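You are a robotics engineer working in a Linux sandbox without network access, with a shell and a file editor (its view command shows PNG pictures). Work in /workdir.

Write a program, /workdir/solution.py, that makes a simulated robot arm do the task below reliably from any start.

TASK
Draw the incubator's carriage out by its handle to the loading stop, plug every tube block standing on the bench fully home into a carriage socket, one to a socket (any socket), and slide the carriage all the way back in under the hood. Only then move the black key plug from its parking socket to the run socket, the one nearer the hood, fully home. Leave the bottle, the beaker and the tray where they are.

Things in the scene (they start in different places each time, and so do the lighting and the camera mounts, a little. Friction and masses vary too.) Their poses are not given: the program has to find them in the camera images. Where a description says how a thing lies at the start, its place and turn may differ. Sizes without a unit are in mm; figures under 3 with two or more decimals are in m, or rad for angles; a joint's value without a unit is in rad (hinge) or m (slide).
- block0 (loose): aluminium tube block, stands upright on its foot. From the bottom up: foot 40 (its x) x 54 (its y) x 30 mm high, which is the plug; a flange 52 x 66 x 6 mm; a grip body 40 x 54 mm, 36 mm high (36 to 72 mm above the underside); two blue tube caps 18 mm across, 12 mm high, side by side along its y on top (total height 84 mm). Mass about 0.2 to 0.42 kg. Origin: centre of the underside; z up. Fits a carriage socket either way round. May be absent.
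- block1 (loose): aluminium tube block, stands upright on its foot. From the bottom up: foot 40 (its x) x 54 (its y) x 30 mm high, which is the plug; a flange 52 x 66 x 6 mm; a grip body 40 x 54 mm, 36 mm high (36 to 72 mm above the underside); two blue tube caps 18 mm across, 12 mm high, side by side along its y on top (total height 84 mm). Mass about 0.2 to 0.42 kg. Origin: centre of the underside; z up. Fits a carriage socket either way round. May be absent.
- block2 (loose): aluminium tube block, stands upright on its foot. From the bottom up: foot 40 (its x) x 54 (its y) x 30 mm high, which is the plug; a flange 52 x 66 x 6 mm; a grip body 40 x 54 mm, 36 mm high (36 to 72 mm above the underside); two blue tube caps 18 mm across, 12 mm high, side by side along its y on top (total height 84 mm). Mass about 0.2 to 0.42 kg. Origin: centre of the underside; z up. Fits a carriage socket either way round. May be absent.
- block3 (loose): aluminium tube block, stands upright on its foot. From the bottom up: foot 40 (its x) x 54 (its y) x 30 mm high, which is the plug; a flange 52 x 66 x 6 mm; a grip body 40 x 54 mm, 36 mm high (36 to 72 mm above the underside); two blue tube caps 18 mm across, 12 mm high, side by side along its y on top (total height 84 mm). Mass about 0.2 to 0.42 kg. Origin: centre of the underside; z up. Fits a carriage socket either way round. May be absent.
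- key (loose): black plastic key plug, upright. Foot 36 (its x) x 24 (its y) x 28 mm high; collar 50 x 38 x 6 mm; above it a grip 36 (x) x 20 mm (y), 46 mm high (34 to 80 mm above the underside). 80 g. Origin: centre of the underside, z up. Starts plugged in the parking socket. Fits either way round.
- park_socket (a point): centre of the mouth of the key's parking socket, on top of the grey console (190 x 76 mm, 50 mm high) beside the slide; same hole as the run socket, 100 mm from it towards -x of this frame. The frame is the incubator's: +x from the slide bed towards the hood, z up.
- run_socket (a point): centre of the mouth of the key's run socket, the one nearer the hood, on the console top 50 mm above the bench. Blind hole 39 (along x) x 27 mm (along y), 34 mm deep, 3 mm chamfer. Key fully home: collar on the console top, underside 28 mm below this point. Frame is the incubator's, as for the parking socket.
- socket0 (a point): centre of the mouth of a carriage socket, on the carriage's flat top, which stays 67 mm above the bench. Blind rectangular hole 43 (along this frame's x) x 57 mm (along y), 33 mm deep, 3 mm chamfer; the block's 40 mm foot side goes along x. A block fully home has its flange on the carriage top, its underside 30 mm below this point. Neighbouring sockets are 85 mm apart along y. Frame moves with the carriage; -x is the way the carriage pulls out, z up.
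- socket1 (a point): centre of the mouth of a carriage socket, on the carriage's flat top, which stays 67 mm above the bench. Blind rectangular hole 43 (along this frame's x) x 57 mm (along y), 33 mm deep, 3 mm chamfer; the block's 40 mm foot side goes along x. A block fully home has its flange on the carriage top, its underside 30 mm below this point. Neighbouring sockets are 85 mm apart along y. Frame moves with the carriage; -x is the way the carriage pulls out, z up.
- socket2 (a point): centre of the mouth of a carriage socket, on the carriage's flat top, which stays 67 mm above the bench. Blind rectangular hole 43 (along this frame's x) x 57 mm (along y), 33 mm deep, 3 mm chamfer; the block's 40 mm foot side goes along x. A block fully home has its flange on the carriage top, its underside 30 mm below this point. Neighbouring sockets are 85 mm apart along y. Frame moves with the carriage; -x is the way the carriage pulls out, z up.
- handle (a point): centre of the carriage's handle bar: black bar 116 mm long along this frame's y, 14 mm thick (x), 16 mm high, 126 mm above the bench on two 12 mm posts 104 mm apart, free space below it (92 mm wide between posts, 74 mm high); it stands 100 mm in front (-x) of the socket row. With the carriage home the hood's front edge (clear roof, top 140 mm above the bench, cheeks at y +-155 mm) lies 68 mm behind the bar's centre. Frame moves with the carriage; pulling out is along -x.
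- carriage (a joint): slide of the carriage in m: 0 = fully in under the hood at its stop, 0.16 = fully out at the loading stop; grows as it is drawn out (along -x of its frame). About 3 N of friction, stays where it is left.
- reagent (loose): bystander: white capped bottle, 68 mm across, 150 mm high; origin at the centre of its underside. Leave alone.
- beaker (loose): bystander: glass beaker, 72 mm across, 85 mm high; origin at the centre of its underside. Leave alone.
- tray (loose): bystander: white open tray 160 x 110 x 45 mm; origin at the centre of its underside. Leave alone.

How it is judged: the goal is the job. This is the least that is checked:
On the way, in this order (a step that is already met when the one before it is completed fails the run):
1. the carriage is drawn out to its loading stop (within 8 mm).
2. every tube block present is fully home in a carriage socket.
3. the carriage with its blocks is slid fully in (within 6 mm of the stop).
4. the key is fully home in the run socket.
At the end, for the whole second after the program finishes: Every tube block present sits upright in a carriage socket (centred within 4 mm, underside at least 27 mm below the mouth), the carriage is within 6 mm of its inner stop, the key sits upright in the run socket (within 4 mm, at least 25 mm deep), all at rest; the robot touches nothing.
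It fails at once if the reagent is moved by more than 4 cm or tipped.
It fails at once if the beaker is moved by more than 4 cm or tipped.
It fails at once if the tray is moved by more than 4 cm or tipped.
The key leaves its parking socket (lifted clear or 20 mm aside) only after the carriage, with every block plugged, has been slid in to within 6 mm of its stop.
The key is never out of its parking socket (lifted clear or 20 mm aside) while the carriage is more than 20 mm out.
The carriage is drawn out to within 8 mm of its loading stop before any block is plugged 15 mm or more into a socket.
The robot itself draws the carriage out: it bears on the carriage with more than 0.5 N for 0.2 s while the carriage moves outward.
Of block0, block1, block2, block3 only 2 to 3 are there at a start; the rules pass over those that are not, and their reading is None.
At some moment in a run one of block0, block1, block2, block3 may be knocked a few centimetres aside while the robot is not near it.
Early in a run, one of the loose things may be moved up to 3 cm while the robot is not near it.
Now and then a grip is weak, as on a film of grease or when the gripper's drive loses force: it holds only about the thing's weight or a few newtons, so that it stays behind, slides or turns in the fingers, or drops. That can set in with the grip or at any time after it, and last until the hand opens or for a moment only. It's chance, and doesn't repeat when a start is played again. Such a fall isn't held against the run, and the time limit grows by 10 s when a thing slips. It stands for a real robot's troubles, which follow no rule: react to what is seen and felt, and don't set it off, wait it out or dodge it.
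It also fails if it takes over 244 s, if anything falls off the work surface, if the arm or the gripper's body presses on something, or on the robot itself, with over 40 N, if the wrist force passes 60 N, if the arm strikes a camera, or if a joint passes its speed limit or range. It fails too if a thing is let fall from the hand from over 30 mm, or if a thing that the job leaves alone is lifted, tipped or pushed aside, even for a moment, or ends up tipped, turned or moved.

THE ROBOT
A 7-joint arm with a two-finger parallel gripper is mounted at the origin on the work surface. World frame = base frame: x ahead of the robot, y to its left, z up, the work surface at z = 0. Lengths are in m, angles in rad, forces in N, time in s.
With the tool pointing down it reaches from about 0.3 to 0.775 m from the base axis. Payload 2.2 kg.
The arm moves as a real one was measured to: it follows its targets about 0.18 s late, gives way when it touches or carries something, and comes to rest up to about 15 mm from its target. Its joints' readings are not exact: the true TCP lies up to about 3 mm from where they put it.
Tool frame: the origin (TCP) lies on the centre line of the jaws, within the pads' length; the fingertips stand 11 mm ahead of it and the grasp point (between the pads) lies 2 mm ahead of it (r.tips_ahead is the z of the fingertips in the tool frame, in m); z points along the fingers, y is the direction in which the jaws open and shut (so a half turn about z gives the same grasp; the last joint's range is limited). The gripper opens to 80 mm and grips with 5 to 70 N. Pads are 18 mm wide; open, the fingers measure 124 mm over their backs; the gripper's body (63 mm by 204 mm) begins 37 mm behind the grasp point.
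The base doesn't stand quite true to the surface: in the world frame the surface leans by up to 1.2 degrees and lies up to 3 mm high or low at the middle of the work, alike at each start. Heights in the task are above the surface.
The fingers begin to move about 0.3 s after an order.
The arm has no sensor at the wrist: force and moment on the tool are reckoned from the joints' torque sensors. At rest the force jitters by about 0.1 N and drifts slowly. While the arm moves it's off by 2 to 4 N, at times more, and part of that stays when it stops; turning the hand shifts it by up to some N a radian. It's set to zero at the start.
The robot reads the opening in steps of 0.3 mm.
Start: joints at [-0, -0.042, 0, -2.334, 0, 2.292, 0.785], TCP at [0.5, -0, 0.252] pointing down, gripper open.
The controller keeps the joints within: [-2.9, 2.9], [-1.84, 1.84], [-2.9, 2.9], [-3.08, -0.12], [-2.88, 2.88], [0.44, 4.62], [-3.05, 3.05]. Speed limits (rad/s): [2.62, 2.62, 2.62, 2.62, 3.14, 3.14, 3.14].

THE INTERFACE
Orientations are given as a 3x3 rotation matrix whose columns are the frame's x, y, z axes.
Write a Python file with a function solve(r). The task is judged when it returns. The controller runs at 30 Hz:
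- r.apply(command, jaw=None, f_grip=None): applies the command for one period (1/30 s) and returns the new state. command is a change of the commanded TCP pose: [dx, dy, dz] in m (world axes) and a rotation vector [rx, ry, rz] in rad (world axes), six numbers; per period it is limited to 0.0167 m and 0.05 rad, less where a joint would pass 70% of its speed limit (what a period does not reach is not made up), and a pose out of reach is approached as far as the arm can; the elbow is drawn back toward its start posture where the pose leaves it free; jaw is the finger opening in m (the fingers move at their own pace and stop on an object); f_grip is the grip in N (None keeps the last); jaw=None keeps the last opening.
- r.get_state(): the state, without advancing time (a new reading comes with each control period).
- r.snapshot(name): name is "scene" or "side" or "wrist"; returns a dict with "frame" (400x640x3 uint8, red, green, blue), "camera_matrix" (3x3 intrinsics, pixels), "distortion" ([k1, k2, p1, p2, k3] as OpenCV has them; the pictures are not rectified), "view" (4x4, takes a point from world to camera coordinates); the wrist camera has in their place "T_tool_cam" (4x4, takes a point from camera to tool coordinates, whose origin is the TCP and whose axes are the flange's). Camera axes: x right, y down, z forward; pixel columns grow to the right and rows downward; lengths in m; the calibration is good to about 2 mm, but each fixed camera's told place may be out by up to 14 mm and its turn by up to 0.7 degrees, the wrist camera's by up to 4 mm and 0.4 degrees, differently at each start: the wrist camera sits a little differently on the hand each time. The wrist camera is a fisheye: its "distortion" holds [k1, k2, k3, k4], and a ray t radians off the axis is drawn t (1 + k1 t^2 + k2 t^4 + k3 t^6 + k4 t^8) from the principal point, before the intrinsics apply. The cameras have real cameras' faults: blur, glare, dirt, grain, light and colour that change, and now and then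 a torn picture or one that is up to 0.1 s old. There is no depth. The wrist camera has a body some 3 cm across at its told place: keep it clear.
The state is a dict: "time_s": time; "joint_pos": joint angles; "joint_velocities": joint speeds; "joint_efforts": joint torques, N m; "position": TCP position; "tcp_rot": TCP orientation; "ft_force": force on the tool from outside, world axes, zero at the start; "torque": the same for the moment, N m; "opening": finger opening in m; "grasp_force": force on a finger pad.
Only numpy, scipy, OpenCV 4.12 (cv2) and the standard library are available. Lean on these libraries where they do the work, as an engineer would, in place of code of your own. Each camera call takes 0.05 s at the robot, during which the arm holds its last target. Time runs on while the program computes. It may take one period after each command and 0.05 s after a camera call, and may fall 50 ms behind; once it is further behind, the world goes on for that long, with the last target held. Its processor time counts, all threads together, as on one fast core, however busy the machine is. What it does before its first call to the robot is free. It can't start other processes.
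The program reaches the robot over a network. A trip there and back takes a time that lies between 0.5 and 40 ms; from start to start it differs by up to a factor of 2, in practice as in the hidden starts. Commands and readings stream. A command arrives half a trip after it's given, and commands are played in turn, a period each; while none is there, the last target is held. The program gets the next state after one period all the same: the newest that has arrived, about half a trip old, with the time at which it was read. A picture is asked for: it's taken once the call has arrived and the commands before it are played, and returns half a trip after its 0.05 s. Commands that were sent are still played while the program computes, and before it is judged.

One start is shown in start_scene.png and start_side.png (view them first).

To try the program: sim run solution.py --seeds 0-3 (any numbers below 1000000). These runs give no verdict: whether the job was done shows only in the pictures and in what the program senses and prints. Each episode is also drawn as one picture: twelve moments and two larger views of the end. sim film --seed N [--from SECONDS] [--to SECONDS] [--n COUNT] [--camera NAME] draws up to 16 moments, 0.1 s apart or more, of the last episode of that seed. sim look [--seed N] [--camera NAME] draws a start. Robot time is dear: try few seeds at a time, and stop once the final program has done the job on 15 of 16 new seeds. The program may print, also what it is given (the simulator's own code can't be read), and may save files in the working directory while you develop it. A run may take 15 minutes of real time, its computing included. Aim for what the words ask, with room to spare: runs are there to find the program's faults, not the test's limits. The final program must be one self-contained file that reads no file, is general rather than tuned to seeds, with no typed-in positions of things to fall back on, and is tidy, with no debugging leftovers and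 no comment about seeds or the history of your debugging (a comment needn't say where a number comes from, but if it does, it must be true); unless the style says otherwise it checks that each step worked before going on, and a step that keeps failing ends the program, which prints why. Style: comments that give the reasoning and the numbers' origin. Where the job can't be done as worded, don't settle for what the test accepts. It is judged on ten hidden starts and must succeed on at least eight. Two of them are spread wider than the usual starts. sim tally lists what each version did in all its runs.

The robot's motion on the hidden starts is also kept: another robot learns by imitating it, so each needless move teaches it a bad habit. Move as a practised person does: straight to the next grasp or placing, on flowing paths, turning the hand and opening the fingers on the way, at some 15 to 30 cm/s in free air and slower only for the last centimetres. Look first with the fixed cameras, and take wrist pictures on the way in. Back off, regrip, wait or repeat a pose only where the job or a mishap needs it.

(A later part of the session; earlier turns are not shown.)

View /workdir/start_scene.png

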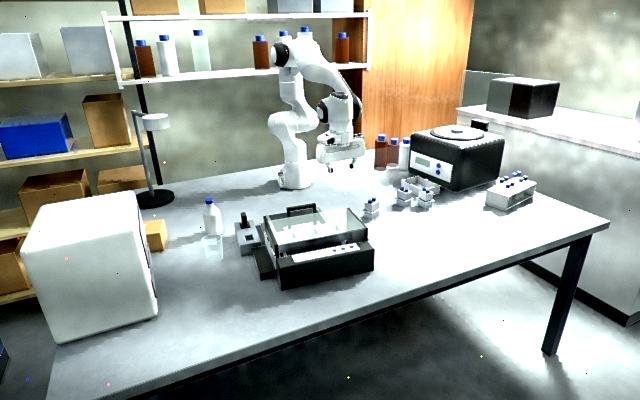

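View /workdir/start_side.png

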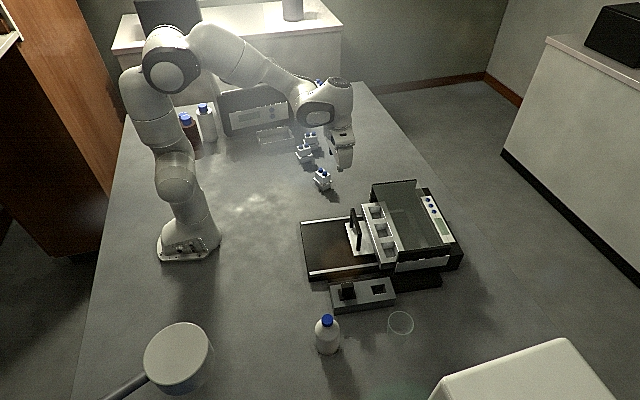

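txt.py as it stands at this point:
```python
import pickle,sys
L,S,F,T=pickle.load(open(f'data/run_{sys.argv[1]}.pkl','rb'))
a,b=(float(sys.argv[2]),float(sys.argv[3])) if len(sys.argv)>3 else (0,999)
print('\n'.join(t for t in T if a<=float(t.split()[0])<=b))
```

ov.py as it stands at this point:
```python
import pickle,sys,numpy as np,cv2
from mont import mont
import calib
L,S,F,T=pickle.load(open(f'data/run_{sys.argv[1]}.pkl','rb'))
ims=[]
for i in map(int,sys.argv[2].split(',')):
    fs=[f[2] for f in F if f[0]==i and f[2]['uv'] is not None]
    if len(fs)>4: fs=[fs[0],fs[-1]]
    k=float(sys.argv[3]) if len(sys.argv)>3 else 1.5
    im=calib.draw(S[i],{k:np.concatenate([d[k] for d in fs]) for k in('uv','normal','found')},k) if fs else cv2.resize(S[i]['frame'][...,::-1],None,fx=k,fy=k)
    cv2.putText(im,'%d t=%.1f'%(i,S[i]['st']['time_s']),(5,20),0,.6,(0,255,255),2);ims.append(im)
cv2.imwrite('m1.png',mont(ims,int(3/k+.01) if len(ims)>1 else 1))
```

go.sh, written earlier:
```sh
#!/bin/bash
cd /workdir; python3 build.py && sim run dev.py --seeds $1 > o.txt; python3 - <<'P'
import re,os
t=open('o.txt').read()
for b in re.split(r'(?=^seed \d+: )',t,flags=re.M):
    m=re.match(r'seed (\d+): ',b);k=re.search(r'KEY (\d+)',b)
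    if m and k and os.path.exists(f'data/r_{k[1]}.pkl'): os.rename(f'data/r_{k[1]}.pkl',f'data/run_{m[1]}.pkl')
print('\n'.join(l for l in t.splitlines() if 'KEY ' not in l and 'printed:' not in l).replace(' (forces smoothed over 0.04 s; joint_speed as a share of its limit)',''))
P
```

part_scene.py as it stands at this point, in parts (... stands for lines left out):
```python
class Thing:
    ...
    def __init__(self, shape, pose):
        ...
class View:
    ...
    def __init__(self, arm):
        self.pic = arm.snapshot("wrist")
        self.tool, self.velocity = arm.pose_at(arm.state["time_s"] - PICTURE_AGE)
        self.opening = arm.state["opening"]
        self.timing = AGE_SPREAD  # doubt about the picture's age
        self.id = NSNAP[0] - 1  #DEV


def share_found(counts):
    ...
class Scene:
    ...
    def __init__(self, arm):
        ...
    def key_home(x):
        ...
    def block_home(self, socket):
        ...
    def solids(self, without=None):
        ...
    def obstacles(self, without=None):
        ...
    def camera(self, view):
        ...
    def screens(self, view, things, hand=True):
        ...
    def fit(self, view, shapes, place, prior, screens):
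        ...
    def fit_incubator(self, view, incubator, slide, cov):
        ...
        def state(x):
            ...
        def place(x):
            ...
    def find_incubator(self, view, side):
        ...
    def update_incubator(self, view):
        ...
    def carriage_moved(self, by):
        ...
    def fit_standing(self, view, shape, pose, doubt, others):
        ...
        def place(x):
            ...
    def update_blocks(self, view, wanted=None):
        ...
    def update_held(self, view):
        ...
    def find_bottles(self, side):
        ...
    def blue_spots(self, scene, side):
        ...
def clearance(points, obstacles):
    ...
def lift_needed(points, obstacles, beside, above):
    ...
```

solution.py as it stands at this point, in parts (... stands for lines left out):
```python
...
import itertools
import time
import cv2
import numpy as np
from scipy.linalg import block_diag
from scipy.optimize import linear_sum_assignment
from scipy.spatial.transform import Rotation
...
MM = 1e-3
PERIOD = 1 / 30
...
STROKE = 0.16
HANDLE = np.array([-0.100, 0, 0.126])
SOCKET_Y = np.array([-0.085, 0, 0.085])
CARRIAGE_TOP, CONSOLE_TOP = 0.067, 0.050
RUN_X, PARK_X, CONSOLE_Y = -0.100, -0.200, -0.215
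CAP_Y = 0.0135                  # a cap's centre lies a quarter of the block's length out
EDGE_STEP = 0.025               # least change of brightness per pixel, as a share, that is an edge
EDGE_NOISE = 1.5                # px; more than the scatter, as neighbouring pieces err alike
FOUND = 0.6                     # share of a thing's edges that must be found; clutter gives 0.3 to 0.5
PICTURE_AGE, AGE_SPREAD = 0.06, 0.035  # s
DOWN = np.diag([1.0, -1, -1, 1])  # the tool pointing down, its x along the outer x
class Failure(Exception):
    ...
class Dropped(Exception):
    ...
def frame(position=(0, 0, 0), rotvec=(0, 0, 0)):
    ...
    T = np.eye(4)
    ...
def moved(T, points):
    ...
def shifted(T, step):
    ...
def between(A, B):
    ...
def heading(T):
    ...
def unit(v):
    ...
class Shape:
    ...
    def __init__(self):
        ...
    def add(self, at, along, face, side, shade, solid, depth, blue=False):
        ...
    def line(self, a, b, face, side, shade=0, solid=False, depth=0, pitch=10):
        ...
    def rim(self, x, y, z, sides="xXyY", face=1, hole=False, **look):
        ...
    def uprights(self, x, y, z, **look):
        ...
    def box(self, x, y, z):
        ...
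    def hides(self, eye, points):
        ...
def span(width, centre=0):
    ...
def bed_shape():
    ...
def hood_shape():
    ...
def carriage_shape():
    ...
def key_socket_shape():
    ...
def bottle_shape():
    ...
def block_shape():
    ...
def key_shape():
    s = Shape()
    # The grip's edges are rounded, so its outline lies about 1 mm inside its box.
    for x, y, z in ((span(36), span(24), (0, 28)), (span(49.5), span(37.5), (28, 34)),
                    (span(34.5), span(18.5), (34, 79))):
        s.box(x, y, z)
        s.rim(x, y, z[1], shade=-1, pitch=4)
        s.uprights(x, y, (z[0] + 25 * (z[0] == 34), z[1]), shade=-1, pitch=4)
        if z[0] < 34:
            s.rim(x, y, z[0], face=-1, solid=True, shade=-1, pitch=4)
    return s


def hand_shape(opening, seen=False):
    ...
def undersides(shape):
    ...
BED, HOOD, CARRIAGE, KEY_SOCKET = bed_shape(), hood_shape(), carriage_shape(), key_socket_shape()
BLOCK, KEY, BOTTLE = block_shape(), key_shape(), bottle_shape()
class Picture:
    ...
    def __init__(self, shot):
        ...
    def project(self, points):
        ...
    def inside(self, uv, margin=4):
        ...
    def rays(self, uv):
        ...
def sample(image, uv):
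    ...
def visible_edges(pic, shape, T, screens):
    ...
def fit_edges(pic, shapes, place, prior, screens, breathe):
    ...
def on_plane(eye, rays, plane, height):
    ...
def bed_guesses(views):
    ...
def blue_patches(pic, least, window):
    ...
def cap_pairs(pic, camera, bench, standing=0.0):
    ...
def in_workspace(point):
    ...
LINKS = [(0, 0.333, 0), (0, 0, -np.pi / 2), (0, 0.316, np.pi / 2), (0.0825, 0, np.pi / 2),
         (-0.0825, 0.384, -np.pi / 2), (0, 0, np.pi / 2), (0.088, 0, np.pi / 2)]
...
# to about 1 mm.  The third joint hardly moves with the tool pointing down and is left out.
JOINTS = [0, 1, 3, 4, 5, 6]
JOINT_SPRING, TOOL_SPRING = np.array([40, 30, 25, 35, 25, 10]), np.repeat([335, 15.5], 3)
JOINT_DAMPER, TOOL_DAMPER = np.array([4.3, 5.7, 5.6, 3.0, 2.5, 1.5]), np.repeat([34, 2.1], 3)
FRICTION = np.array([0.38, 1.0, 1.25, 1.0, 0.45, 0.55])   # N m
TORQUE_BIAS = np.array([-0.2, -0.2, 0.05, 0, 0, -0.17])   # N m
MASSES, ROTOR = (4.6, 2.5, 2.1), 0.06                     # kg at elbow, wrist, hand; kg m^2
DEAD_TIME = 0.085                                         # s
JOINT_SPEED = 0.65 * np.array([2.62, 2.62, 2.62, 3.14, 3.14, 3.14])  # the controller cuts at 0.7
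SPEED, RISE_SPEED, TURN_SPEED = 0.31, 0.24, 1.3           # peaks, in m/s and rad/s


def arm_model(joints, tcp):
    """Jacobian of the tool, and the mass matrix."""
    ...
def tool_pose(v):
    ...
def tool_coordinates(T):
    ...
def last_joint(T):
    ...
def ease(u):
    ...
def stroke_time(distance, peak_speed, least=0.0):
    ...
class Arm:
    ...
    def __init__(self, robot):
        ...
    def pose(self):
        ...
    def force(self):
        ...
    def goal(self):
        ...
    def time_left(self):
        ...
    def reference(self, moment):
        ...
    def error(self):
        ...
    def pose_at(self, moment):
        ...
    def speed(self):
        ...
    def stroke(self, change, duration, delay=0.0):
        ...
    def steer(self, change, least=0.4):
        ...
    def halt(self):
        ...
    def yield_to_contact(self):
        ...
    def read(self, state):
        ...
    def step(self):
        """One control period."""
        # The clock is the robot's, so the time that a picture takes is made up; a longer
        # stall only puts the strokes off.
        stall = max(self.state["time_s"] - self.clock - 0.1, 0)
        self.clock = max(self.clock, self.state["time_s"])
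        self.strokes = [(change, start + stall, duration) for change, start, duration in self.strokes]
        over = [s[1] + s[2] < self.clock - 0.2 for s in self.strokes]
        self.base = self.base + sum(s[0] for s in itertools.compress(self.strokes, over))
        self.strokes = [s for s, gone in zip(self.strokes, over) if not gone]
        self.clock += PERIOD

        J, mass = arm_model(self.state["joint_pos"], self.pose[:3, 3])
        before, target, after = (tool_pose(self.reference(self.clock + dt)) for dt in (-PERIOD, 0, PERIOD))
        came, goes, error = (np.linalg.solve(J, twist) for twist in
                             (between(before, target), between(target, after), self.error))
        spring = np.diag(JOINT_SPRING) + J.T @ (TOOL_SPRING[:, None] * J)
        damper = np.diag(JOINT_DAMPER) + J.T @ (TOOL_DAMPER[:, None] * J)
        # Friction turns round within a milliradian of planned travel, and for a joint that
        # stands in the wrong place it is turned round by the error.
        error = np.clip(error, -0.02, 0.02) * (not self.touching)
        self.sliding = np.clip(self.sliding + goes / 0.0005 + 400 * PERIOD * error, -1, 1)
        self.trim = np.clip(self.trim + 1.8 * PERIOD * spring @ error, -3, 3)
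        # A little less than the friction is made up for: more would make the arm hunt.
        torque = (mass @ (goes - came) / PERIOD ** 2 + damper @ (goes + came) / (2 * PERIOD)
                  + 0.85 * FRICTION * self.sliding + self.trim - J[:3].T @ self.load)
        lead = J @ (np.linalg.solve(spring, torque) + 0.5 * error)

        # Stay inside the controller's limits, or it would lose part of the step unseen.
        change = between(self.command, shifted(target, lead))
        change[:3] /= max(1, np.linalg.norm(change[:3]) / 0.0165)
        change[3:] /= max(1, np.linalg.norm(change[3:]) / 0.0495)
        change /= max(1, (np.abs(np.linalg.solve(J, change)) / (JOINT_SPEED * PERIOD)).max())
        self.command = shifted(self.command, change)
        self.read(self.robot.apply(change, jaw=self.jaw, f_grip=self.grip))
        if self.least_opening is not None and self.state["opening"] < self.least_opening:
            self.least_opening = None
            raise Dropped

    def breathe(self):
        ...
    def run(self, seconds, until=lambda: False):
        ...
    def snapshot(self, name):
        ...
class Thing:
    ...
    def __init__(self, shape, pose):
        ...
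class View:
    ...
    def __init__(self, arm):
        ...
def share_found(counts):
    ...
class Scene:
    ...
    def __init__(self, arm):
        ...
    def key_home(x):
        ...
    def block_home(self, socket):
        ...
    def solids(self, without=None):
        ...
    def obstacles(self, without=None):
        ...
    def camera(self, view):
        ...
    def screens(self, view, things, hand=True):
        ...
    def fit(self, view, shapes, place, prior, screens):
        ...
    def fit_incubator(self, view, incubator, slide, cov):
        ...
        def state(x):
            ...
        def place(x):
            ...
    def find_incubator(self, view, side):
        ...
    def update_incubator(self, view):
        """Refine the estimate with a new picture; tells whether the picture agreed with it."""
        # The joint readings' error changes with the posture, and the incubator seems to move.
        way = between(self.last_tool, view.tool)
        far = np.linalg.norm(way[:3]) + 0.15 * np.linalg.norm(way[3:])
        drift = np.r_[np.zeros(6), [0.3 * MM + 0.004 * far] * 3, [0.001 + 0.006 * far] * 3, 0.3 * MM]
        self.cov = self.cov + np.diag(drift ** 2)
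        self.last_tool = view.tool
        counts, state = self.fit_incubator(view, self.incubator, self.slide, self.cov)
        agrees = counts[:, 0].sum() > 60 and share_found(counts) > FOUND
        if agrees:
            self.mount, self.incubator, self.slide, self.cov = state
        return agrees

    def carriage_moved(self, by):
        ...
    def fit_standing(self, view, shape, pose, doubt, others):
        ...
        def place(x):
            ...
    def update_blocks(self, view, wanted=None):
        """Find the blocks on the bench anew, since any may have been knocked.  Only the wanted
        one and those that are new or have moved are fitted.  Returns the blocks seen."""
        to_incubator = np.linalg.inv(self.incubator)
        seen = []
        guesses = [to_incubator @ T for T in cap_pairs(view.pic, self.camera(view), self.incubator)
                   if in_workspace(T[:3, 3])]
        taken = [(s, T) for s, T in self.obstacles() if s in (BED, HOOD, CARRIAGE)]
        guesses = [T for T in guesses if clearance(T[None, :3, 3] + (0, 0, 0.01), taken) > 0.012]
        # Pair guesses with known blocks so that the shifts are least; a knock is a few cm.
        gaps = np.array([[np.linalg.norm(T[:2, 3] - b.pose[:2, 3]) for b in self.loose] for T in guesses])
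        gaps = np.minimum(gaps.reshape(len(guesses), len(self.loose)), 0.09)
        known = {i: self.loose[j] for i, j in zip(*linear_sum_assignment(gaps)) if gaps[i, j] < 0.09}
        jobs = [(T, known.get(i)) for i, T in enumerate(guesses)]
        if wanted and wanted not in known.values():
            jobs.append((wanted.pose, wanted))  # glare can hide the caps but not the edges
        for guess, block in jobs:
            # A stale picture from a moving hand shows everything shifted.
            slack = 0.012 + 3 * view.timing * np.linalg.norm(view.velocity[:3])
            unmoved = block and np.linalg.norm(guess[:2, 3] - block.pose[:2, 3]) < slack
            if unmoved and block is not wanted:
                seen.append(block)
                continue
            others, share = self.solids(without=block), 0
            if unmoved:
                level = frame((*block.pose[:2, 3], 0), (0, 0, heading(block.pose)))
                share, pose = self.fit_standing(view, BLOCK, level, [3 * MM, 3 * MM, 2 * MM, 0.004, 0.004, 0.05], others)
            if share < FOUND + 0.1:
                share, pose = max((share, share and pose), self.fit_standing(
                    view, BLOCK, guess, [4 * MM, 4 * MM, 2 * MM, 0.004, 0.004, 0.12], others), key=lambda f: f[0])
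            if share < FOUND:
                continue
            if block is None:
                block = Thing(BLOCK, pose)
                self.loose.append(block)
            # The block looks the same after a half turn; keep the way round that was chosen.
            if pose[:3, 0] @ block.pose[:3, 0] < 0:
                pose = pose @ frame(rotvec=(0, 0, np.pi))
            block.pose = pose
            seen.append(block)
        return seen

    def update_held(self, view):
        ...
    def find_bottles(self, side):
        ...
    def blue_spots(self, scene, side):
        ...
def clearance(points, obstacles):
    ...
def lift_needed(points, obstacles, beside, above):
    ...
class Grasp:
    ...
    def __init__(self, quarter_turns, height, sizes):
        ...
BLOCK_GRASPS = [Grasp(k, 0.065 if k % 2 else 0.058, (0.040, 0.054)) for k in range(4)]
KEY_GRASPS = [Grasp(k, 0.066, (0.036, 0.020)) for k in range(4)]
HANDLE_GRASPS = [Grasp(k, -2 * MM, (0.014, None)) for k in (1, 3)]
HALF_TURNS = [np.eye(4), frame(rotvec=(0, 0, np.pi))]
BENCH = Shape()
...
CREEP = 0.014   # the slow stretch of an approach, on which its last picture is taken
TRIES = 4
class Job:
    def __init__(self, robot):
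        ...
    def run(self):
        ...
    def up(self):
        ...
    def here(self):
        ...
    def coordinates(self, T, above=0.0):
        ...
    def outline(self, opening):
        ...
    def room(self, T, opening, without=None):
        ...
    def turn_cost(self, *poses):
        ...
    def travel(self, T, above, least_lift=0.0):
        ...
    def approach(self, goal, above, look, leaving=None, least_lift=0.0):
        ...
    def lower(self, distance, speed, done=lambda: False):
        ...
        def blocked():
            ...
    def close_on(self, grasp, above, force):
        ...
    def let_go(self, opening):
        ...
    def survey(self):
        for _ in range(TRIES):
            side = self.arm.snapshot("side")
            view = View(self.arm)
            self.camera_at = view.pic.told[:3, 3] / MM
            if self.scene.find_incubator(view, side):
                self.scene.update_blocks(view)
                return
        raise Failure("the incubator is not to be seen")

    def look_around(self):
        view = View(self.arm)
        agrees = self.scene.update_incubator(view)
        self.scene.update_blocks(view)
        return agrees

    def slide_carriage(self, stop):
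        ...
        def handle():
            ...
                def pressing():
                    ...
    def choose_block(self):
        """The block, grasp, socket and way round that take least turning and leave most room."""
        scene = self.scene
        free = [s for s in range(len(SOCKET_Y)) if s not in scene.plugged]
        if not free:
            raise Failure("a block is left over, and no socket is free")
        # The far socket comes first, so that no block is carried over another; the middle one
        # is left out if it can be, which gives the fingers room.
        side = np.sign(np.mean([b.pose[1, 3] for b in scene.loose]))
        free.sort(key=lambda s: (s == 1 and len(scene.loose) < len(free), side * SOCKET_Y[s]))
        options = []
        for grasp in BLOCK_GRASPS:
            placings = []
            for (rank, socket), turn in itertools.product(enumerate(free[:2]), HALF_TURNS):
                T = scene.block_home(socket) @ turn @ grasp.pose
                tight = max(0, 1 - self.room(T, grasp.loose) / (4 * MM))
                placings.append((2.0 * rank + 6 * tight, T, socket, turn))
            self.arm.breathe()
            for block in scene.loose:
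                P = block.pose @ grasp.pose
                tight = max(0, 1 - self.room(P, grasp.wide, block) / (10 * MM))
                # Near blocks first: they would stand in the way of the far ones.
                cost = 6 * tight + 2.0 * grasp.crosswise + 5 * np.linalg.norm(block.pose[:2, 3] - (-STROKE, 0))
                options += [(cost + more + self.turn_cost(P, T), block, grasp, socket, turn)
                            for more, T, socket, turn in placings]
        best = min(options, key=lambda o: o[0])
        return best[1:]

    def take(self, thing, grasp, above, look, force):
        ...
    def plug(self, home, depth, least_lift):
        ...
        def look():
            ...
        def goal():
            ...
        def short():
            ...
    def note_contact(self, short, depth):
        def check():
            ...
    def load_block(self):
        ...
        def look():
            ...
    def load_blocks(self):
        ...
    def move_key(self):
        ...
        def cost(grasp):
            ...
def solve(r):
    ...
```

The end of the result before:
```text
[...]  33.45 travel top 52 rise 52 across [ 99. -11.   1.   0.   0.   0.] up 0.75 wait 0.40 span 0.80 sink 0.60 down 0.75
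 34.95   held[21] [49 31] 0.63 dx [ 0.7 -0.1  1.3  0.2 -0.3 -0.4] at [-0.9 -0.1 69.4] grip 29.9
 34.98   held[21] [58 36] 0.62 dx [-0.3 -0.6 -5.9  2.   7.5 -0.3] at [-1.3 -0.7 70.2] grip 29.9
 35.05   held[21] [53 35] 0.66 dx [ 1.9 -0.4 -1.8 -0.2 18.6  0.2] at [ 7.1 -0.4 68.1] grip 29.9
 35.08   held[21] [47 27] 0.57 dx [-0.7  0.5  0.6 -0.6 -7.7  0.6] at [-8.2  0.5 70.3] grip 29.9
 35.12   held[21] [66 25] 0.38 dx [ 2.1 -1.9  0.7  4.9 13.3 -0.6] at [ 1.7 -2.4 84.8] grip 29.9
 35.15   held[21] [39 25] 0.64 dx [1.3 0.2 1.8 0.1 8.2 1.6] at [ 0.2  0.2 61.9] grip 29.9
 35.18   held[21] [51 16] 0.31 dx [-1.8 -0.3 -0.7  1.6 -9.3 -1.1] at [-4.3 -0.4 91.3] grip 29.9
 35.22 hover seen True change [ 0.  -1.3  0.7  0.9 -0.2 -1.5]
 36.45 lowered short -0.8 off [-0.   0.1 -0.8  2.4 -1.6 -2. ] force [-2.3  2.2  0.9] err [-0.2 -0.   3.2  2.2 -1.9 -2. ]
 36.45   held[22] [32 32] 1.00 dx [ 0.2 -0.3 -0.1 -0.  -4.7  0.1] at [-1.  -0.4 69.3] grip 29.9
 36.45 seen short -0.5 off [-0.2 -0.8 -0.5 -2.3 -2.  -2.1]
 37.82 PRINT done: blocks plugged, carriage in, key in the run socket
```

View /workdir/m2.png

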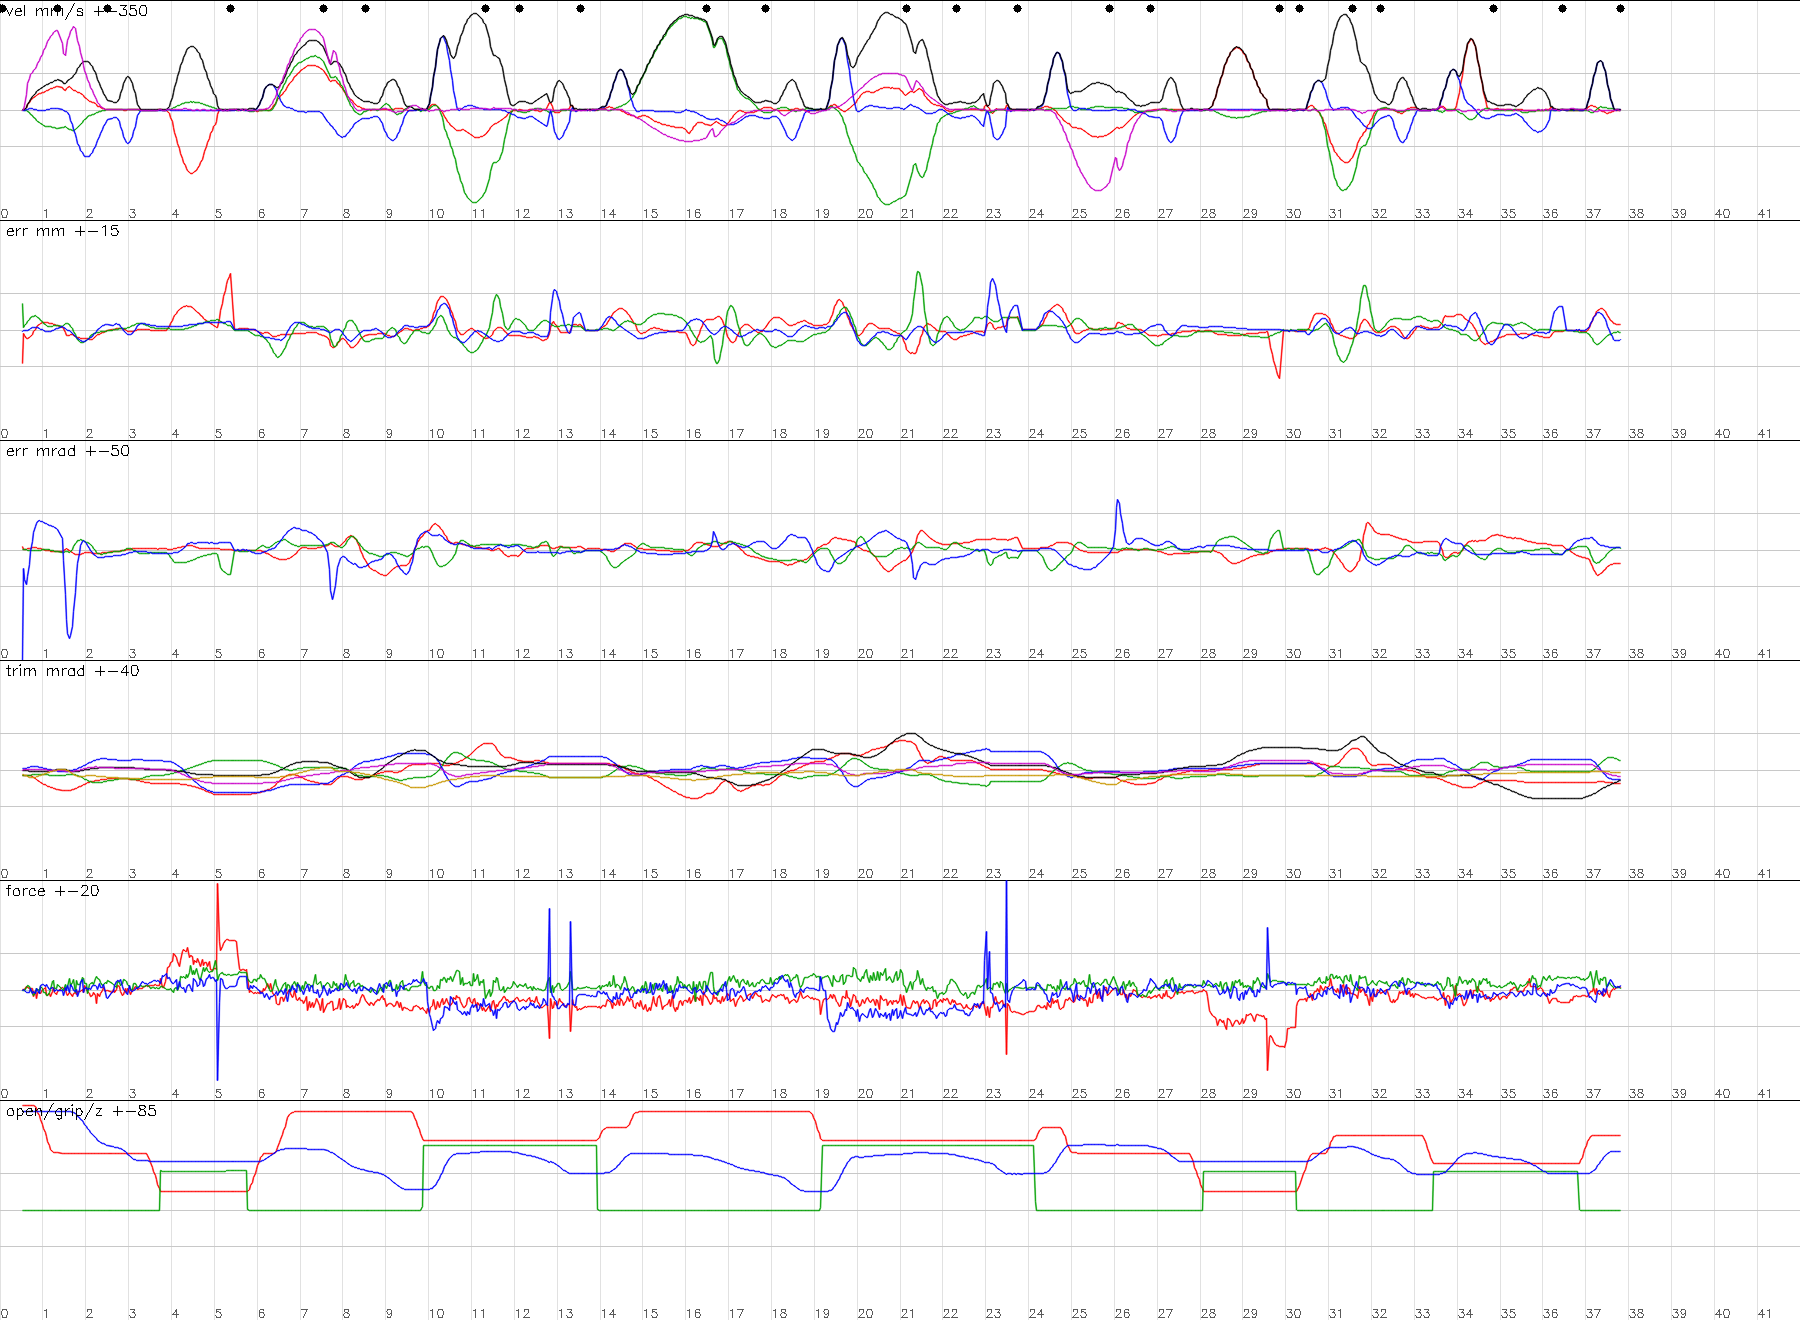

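```bash
cd /workdir; python3 - <<'E'
import pickle,numpy as np
np.set_printoptions(suppress=True,precision=1,linewidth=200)
L,S,F,T=pickle.load(open('data/run_2.pkl','rb'))
for a,b in((12.55,13.4),(22.8,23.5)):
  for l in L:
    if a<l['time_s']<b: print('%.2f'%l['time_s'],l['position']*1e3,(l['position']-l['exp'][:3])*1e3,l['ft_force'],l['touch'])
E
python3 txt.py 2 | grep "inc\["; python3 ov.py 2 8,13,14,21
```

View /workdir/m1.png

View /workdir/pics/film_27_2.png

```text
12.58 [ 537.5 -145.6  133.9] [-1.2  0.8 -0.7] [-2.6  0.  -3.4] False
12.62 [ 537.3 -145.4  132.6] [-1.3  1.  -0.9] [-3.3  0.  -2.9] False
12.65 [ 537.3 -145.3  131.2] [-1.4  1.2 -0.9] [-3.2 -0.2 -2.4] False
12.68 [ 537.2 -145.2  129.8] [-1.4  1.3 -0.9] [-3.  -0.1 -1.6] False
12.72 [ 537.3 -145.3  128.2] [-1.4  1.3 -0.9] [-2.6  0.  -2.1] False
12.75 [ 537.4 -145.3  126.5] [-1.3  1.3 -0.9] [-2.6  0.9 -2.7] False
12.78 [ 537.5 -145.5  124.7] [-1.2  1.2 -0.8] [-2.8  1.5 -2.9] False
12.82 [ 538.2 -145.7  123.5] [-0.5  1.  -0. ] [-8.8  2.3 14.8] False
12.85 [ 539.1 -145.9  123.8] [0.4 0.8 2.4] [-1.5 -0.5  0.4] True
12.88 [ 539.7 -146.2  123.4] [1.  0.7 4.2] [-3.4  0.8 -1.2] True
12.92 [ 539.8 -146.3  122.2] [1.1 0.6 5.3] [-3.2 -0.4 -1.2] True
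12.95 [ 539.7 -146.4  120.1] [0.9 0.5 5.5] [-2.1  0.5 -1.8] True
12.98 [ 539.4 -146.5  117.6] [0.6 0.5 5.3] [-2.8  0.7 -2.1] True
13.02 [ 539.1 -146.6  114.7] [0.3 0.5 4.7] [-2.8  1.1 -3.4] True
13.05 [ 538.8 -146.6  111.6] [-0.   0.5  3.9] [-1.5  1.3 -3.4] True
13.08 [ 538.5 -146.6  108.5] [-0.3  0.6  3. ] [-2.   0.3 -3. ] True
13.12 [ 538.5 -146.7  105.6] [-0.4  0.6  2.2] [-2.3 -0.2 -2.6] True
13.15 [ 538.5 -146.7  102.9] [-0.4  0.6  1.4] [-2.7  0.  -2.4] True
13.18 [ 538.5 -146.7  100.5] [-0.3  0.6  0.8] [-3.   0.3 -3. ] True
13.22 [ 538.6 -146.7   98.4] [-0.3  0.7  0.2] [-2.8  0.4 -3.2] True
13.25 [ 538.6 -146.7   96.5] [-0.3  0.7 -0.2] [-2.7  0.8 -2.5] True
13.28 [ 538.6 -146.7   95. ] [-0.3  0.7 -0.5] [-2.6  1.5 -2.7] True
13.32 [ 538.9 -146.8   94.2] [-0.   0.7 -0.3] [-7.5  3.3 12.5] True
13.35 [ 539.5 -146.9   94.6] [0.6 0.6 0.9] [-1.7  0.3 -2.6] True
13.38 [ 539.8 -147.    94.7] [0.8 0.5 1.7] [-2.5  0.1 -2.6] True
22.82 [549.  -61.1 129.6] [-0.2  1.8 -0.5] [-2.9  0.9 -2.5] False
22.85 [549.  -61.  128.5] [-0.2  1.7 -0.6] [-3.1  0.8 -3.4] False
22.88 [549.  -60.9 127.2] [-0.2  1.6 -0.6] [-2.4  0.4 -3. ] False
22.92 [549.  -60.9 125.7] [-0.2  1.6 -0.7] [-2.4  0.8 -2. ] False
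22.95 [548.9 -60.8 124. ] [-0.3  1.7 -0.7] [-2.1  0.8 -2.5] False
22.98 [548.9 -60.7 122.2] [-0.3  1.9 -0.7] [-3.   1.1  5.4] False
23.02 [549.6 -60.8 121.7] [0.4 1.8 0.9] [-4.6  2.  10.5] False
23.05 [550.  -60.9 121.7] [0.7 1.8 3. ] [-2.9  0.1  0.2] False
23.08 [550.3 -61.1 121.4] [1.  1.6 4.9] [-4.9  0.5  7. ] False
23.12 [550.4 -61.3 120.6] [1.1 1.4 6.4] [-3.2  0.4 -0.5] False
23.15 [550.1 -61.6 118.9] [0.8 1.2 7. ] [-3.3  0.  -0.6] True
23.18 [549.7 -61.7 116.3] [0.3 1.2 6.8] [-2.5  1.1 -1.9] True
23.22 [549.5 -61.8 113.4] [0.1 1.1 6.1] [-1.2  0.9 -2.6] True
23.25 [549.7 -61.8 110.3] [0.3 1.1 5.3] [-1.9  1.4 -2.3] True
23.28 [549.7 -61.8 107.1] [0.3 1.2 4.2] [-2.2  1.4 -2.7] True
23.32 [549.8 -61.7 103.9] [0.3 1.4 3.2] [-2.4  0.5 -3.8] True
23.35 [549.9 -61.6 101. ] [0.4 1.5 2.2] [-2.1  1.6 -3.6] True
23.38 [549.9 -61.5  98.3] [0.5 1.6 1.3] [-2.   1.1 -3.2] True
23.42 [550.  -61.4  96. ] [0.5 1.8 0.5] [-2.8  0.2 -2.7] True
23.45 [550.  -61.4  93.9] [ 0.5  1.8 -0.1] [-2.5 -0.7 -3.2] True
23.48 [550.2 -61.5  92.4] [ 0.7  1.8 -0.3] [-11.8   1.1  26.9] True
  0.00   inc[1] [ 90  90 111  97  55  54  24  22] dx [-0.3  0.4  0.3 -3.6 -3.6  2.3 -0.5] mount [ 0.1 -0.1  0.  -0.3 -0.4  0.2] age -0 v 1 q 16.3
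  1.48   inc[2] [135 108  99  77  17  10  14  14] dx [-0.  -0.2 -0.2 -3.5 -3.1  1.8 -1.4] mount [ 0.1 -0.1 -0.  -0.5 -1.9  0.1] age -52 v 96 q 15.0
  2.65   inc[3] [126 103  76  69   0   0   0   0] dx [ 0.3  0.8 -0.9  0.8  3.1 -0.1  0.4] mount [-0.6 -0.3 -0.2 -0.9 -2.1  0.1] age -17 v 28 q 15.3
  5.38   inc[4] [121 102  52  52   0   0   0   0] dx [-1.1  1.9 -0.8  2.5  0.3 -3.4 -0.8] mount [-0.5 -0.2 -0.2 -0.7 -4.4  4.3] age 1 v 0 q 158.6
  7.68   inc[5] [112  68  74  29  40  25   0   0] dx [ 3.9 -1.2  0.4 -0.3 -1.9 -2.8  0.2] mount [ 0.6 -0.8 -0.3  0.3 -4.1  5.8] age 16 v 193 q 158.8
  8.65   inc[6] [94 82 24 24  0  0  0  0] dx [ 3.5 -0.1  0.9  1.  -0.4 -3.8 -0.1] mount [ 0.4 -0.9 -0.4 -0.3 -4.6  5.4] age 4 v 26 q 158.5
 11.48   inc[7] [127  74  66  24  56  56  24  11] dx [ 0.2  0.2 -0.9  0.5  0.8  2.   0.5] mount [ 0.4 -1.1 -0.4 -0.6 -4.6  5.7] age 9 v 262 q 158.9
 12.28   inc[8] [114  93  87  68  53  48  24  15] dx [-0.5  0.1 -0.3  0.9 -0.4  0.5  0.1] mount [ 0.3 -1.1 -0.4 -0.5 -4.7  6.3] age -17 v 28 q 159.0
 13.55   inc[9] [101  86  49  37  53  52  24  17] dx [ 0.2  0.9  0.1  2.2 -0.4  0.   0.4] mount [ 0.2 -1.  -0.4 -0.3 -4.3  6.5] age -2 v 0 q 159.4
 16.58   inc[10] [0 0 0 0 0 0 0 0] dx [0. 0. 0. 0. 0. 0. 0.] mount [ 0.2 -1.  -0.4 -0.3 -4.3  6.5] age 0 v 276 q 159.4
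 17.95   inc[11] [0 0 0 0 0 0 0 0] dx [0. 0. 0. 0. 0. 0. 0.] mount [ 0.2 -1.  -0.4 -0.3 -4.3  6.5] age 0 v 29 q 159.4
 21.28   inc[12] [47 28 54 45 42 33  0  0] dx [-0.2 -3.2 -0.9  1.8 -1.7 -3.6  0. ] mount [ 0.2 -1.1 -0.5 -0.5 -4.3  6.4] age 7 v 259 q 159.4
 22.48   inc[13] [91 79 85 68 56 55 24 16] dx [0.2 2.2 1.4 0.1 0.8 3.4 0.3] mount [ 0.3 -1.4 -0.6 -0.9 -4.5  6. ] age 26 v 27 q 159.7
 23.75   inc[14] [78 63 36 28 29 29 10  8] dx [ 0.3  0.8  0.4  0.3 -0.8 -0.3 -0.1] mount [ 0.2 -1.4 -0.6 -1.2 -4.1  6.1] age -2 v 1 q 159.7
 26.02   inc[15] [99 68 55 47  3  3  0  0] dx [-1.  -0.7  0.1 -0.   1.8  1.2 -0.2] mount [ 0.1 -1.7 -0.7 -0.6 -3.9  6.1] age 13 v 75 q 159.5
 26.98   inc[16] [84 68 71 66 10 10  0  0] dx [-0.7  0.1 -0.3  0.1  0.7  0.  -0.3] mount [ 0.1 -1.9 -0.8 -0.3 -3.8  6.2] age -4 v 24 q 159.1
 29.85   inc[17] [75 64 57 56  0  0  0  0] dx [ 0.2 -0.3 -0.8 -0.8  0.3 -0.9 -1. ] mount [ 0.1 -1.9 -0.8 -0.1 -4.   6.3] age 0 v 0 q -1.0
 31.65   inc[19] [64 25 70 38 32  5 13  3] dx [ 0.5 -0.3 -0.2  2.   2.   1.7  0.6] mount [ 0.  -1.8 -0.7 -0.  -3.6  6.3] age -71 v 259 q -0.4
 32.35   inc[20] [33 28 75 58 58 50 24 17] dx [-0.5 -0.5 -0.7  0.5  1.1 -0.9  0.1] mount [ 0.1 -1.8 -0.7  0.3 -3.9  6.5] age -9 v 26 q -0.9
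 35.22   inc[21] [21 18 74 63 24 21 13 11] dx [ 0.3 -0.6 -0.5  0.7  0.1 -1.1  0.3] mount [ 0.1 -1.8 -0.7  0.4 -4.1  6.9] age -15 v 17 q -0.5
 36.45   inc[22] [17 17 69 60 24 20  0  0] dx [-0.   0.7 -0.2  0.1  0.4 -0.   0.2] mount [ 0.1 -1.7 -0.7  0.8 -4.2  6.9] age 0 v 0 q -0.3
 37.82   inc[23] [18 16 80 69 24 21 59 49] dx [-0.  -1.   0.2 -0.1 -0.8 -0.4  0.1] mount [ 0.1 -1.6 -0.7  1.2 -4.2  6.9] age 1 v 4 q -0.2
```

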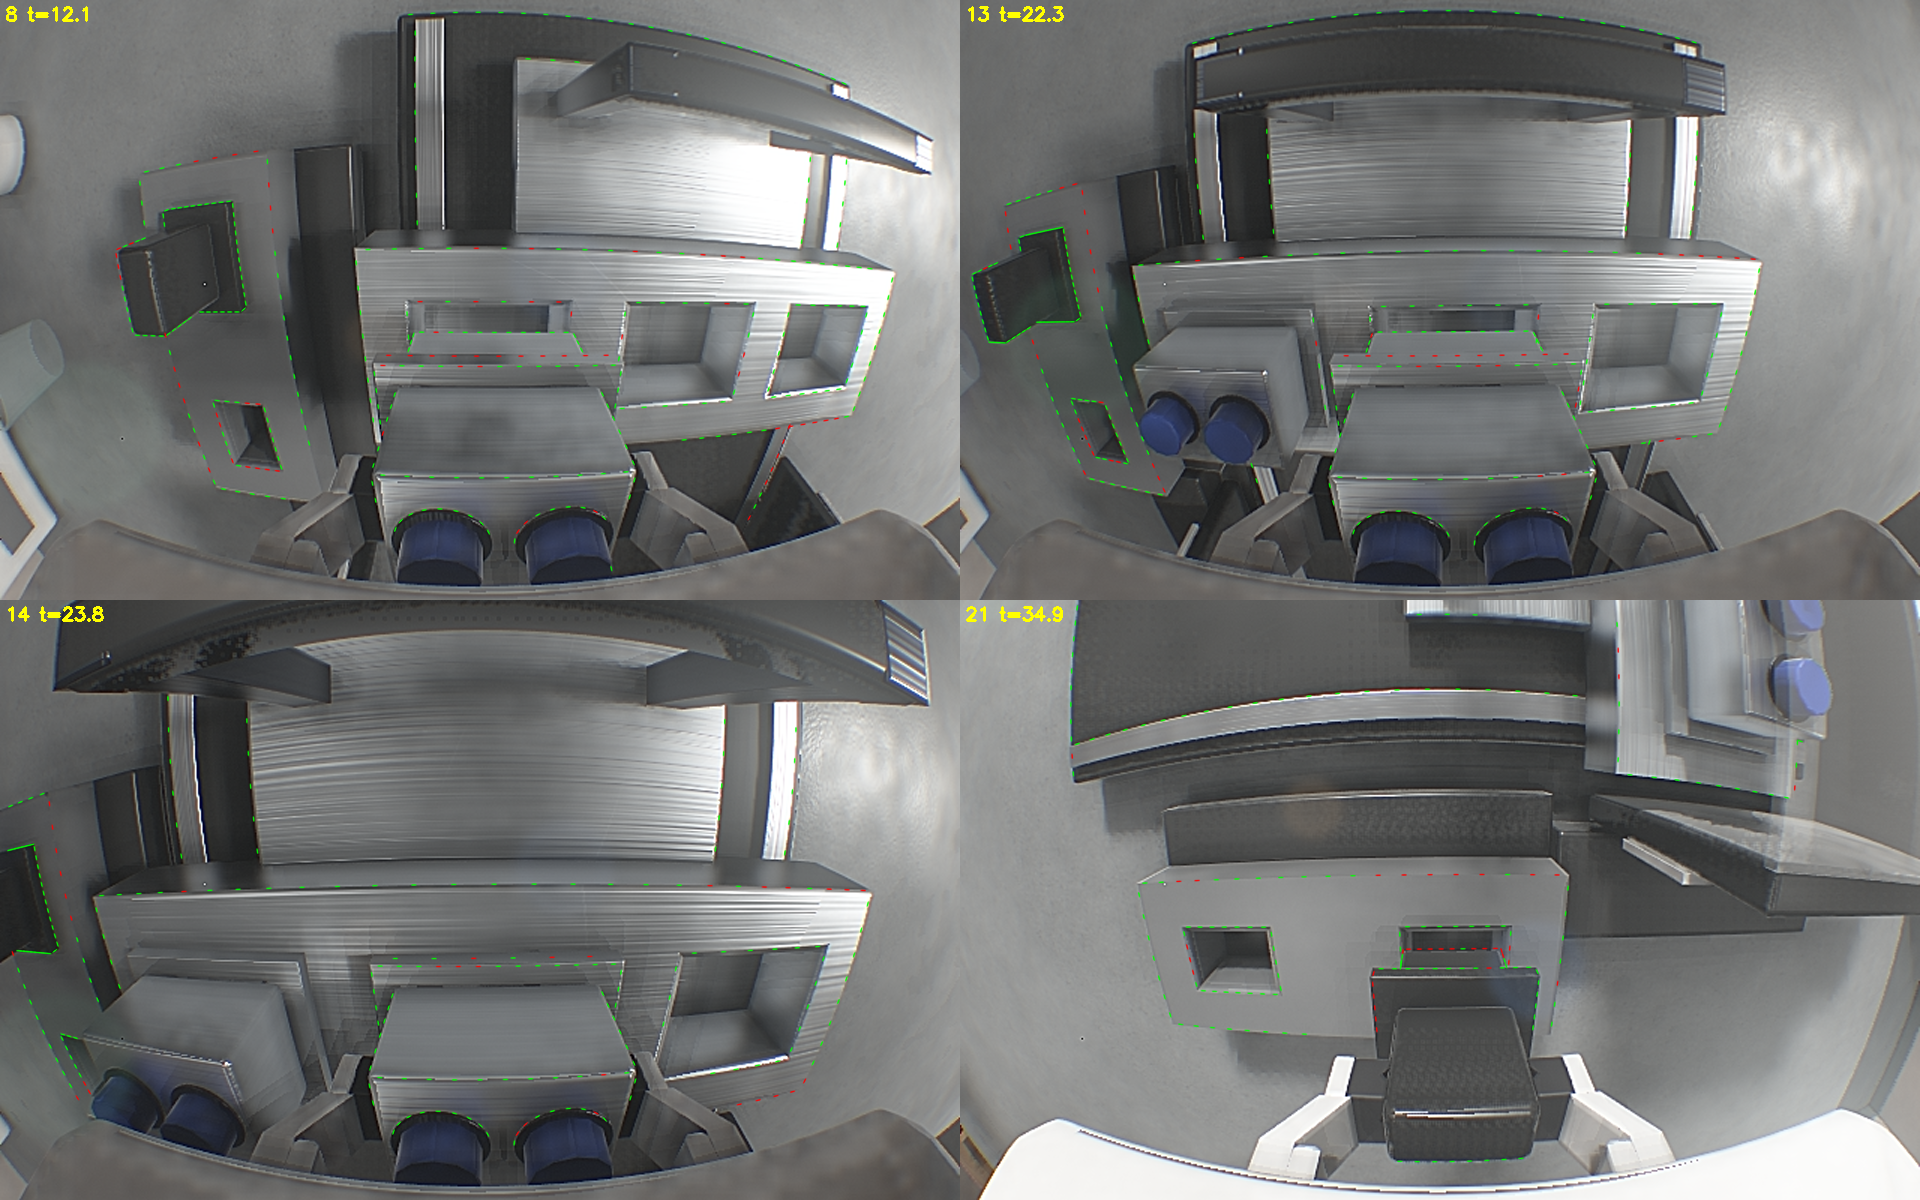

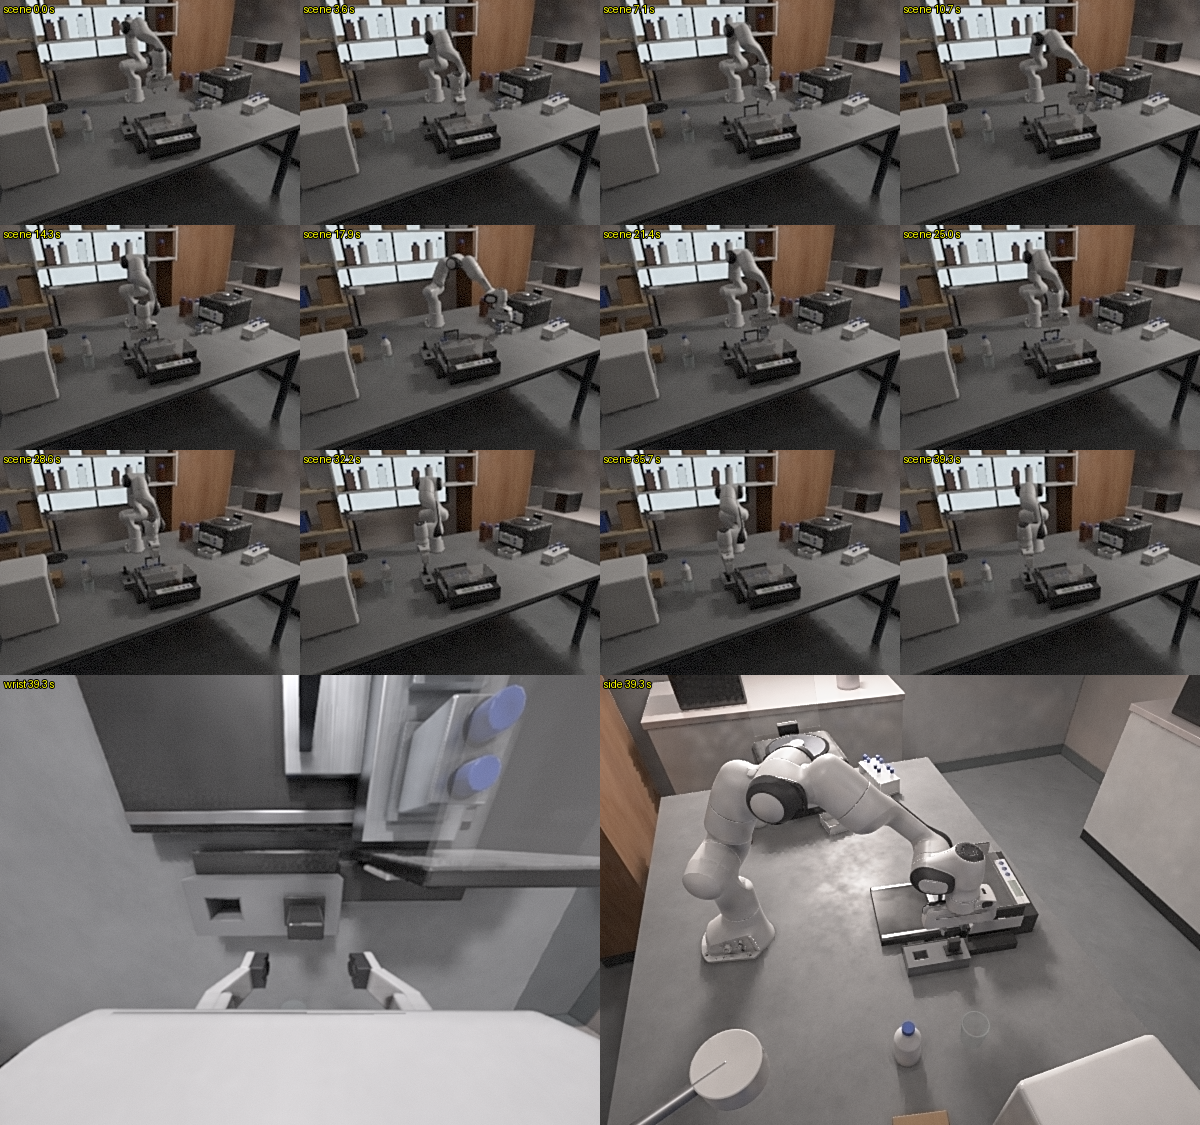

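```bash
cd /workdir; cat > ed.py <<'E'
def sub(f,*pairs):
    f=f'part_{f}.py';s=open(f).read()
    for a,b in pairs:
        assert a in s,(f,a)
        s=s.replace(a,b)
    open(f,'w').write(s)
E
python3 - <<'E'
from ed import sub
sub('arm',("1.8 * PERIOD * spring @ error","PERIOD * spring @ (LEARNING * error)"),
("DEAD_TIME = ","LEARNING = np.array([3.5, 1.8, 1.8, 1.8, 1.8, 1.8])       # 1/s; joint 1 also answers for joint 3\nDEAD_TIME = "))
sub('model',("""        s.rim(x, y, z[1], shade=-1, pitch=4)
        s.uprights(x, y, (z[0] + 25 * (z[0] == 34), z[1]), shade=-1, pitch=4)
        if z[0] < 34:
            s.rim(x, y, z[0], face=-1, solid=True, shade=-1, pitch=4)
""",""),("""    # The grip's edges are rounded, so its outline lies about 1 mm inside its box.
    for x, y, z in ((span(36), span(24), (0, 28)), (span(49.5), span(37.5), (28, 34)),
                    (span(34.5), span(18.5), (34, 79))):
        s.box(x, y, z)
""","""    # The grip's edges are rounded, so its outline lies about 1 mm inside the given size.
    foot, collar, grip = (span(36), span(24)), (span(49.5), span(37.5)), (span(34.5), span(18.5))
    s.box(*foot, (0, 28))
    s.box(*collar, (28, 34))
    s.box(*grip, (34, 79))
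    s.rim(*foot, 0, face=-1, solid=True, pitch=6)  # may be seen against a socket's darker hole
    s.rim(*collar, 28, face=-1, solid=True, shade=-1, pitch=4)
    s.rim(*collar, 34, shade=-1, pitch=4)
    s.rim(*grip, 79, shade=-1, pitch=4)
    s.uprights(*grip, (59, 79), shade=-1, pitch=4)  # lower down it is black on black
"""))
sub('scene',("        self.id = NSNAP","""        # From a fast hand the picture is smeared: good for what is there, not for exactly where.
        self.sharp = np.linalg.norm(self.velocity[:3]) + 0.15 * np.linalg.norm(self.velocity[3:]) < 0.12
        self.id = NSNAP"""),
("        if agrees:\n","        if agrees and view.sharp:\n"),
("            if unmoved and block is not wanted:","            if unmoved and not (block is wanted and view.sharp):"),
("        if wanted and wanted not in known.values():","        if wanted and view.sharp and wanted not in known.values():"))
sub('job',("        free.sort(key=lambda s: (s == 1 and len(scene.loose) < len(free), side * SOCKET_Y[s]))","        free = sorted(free, key=lambda s: (s == 1 and len(scene.loose) < len(free), side * SOCKET_Y[s]))"),
("                self.scene.update_blocks(view)\n                return","                self.scene.update_blocks(view)\n                self.arm.step()  # brings the clock up to date after the computing\n                return"))
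E
export OPENBLAS_NUM_THREADS=1; ./go.sh 3-8 | grep -v drawn
```

```text
seed 3: ran (36.11 s, 0.49 s of it while the program computed)
  peaks: {'wrist_N': 10.27, 'joint_speed': 0.56}
    34.6 done: blocks plugged, carriage in, key in the run socket
seed 4: ran (30.64 s, 0.47 s of it while the program computed)
  peaks: {'wrist_N': 10.35, 'joint_speed': 0.48}
    29.2 done: blocks plugged, carriage in, key in the run socket
seed 5: ran (38.43 s, 0.52 s of it while the program computed)
  peaks: {'wrist_N': 9.77, 'joint_speed': 0.51}
    37.0 done: blocks plugged, carriage in, key in the run socket
seed 6: ran (38.79 s, 0.47 s of it while the program computed)
  peaks: {'wrist_N': 12.45, 'joint_speed': 0.44}
    37.4 done: blocks plugged, carriage in, key in the run socket
seed 7: ran (37.63 s, 0.39 s of it while the program computed)
  peaks: {'wrist_N': 10.3, 'joint_speed': 0.53}
    36.2 done: blocks plugged, carriage in, key in the run socket
seed 8: ran (46.82 s, 0.29 s of it while the program computed)
  peaks: {'wrist_N': 11.3, 'joint_speed': 0.52}
    45.4 done: blocks plugged, carriage in, key in the run socket
6 run
```

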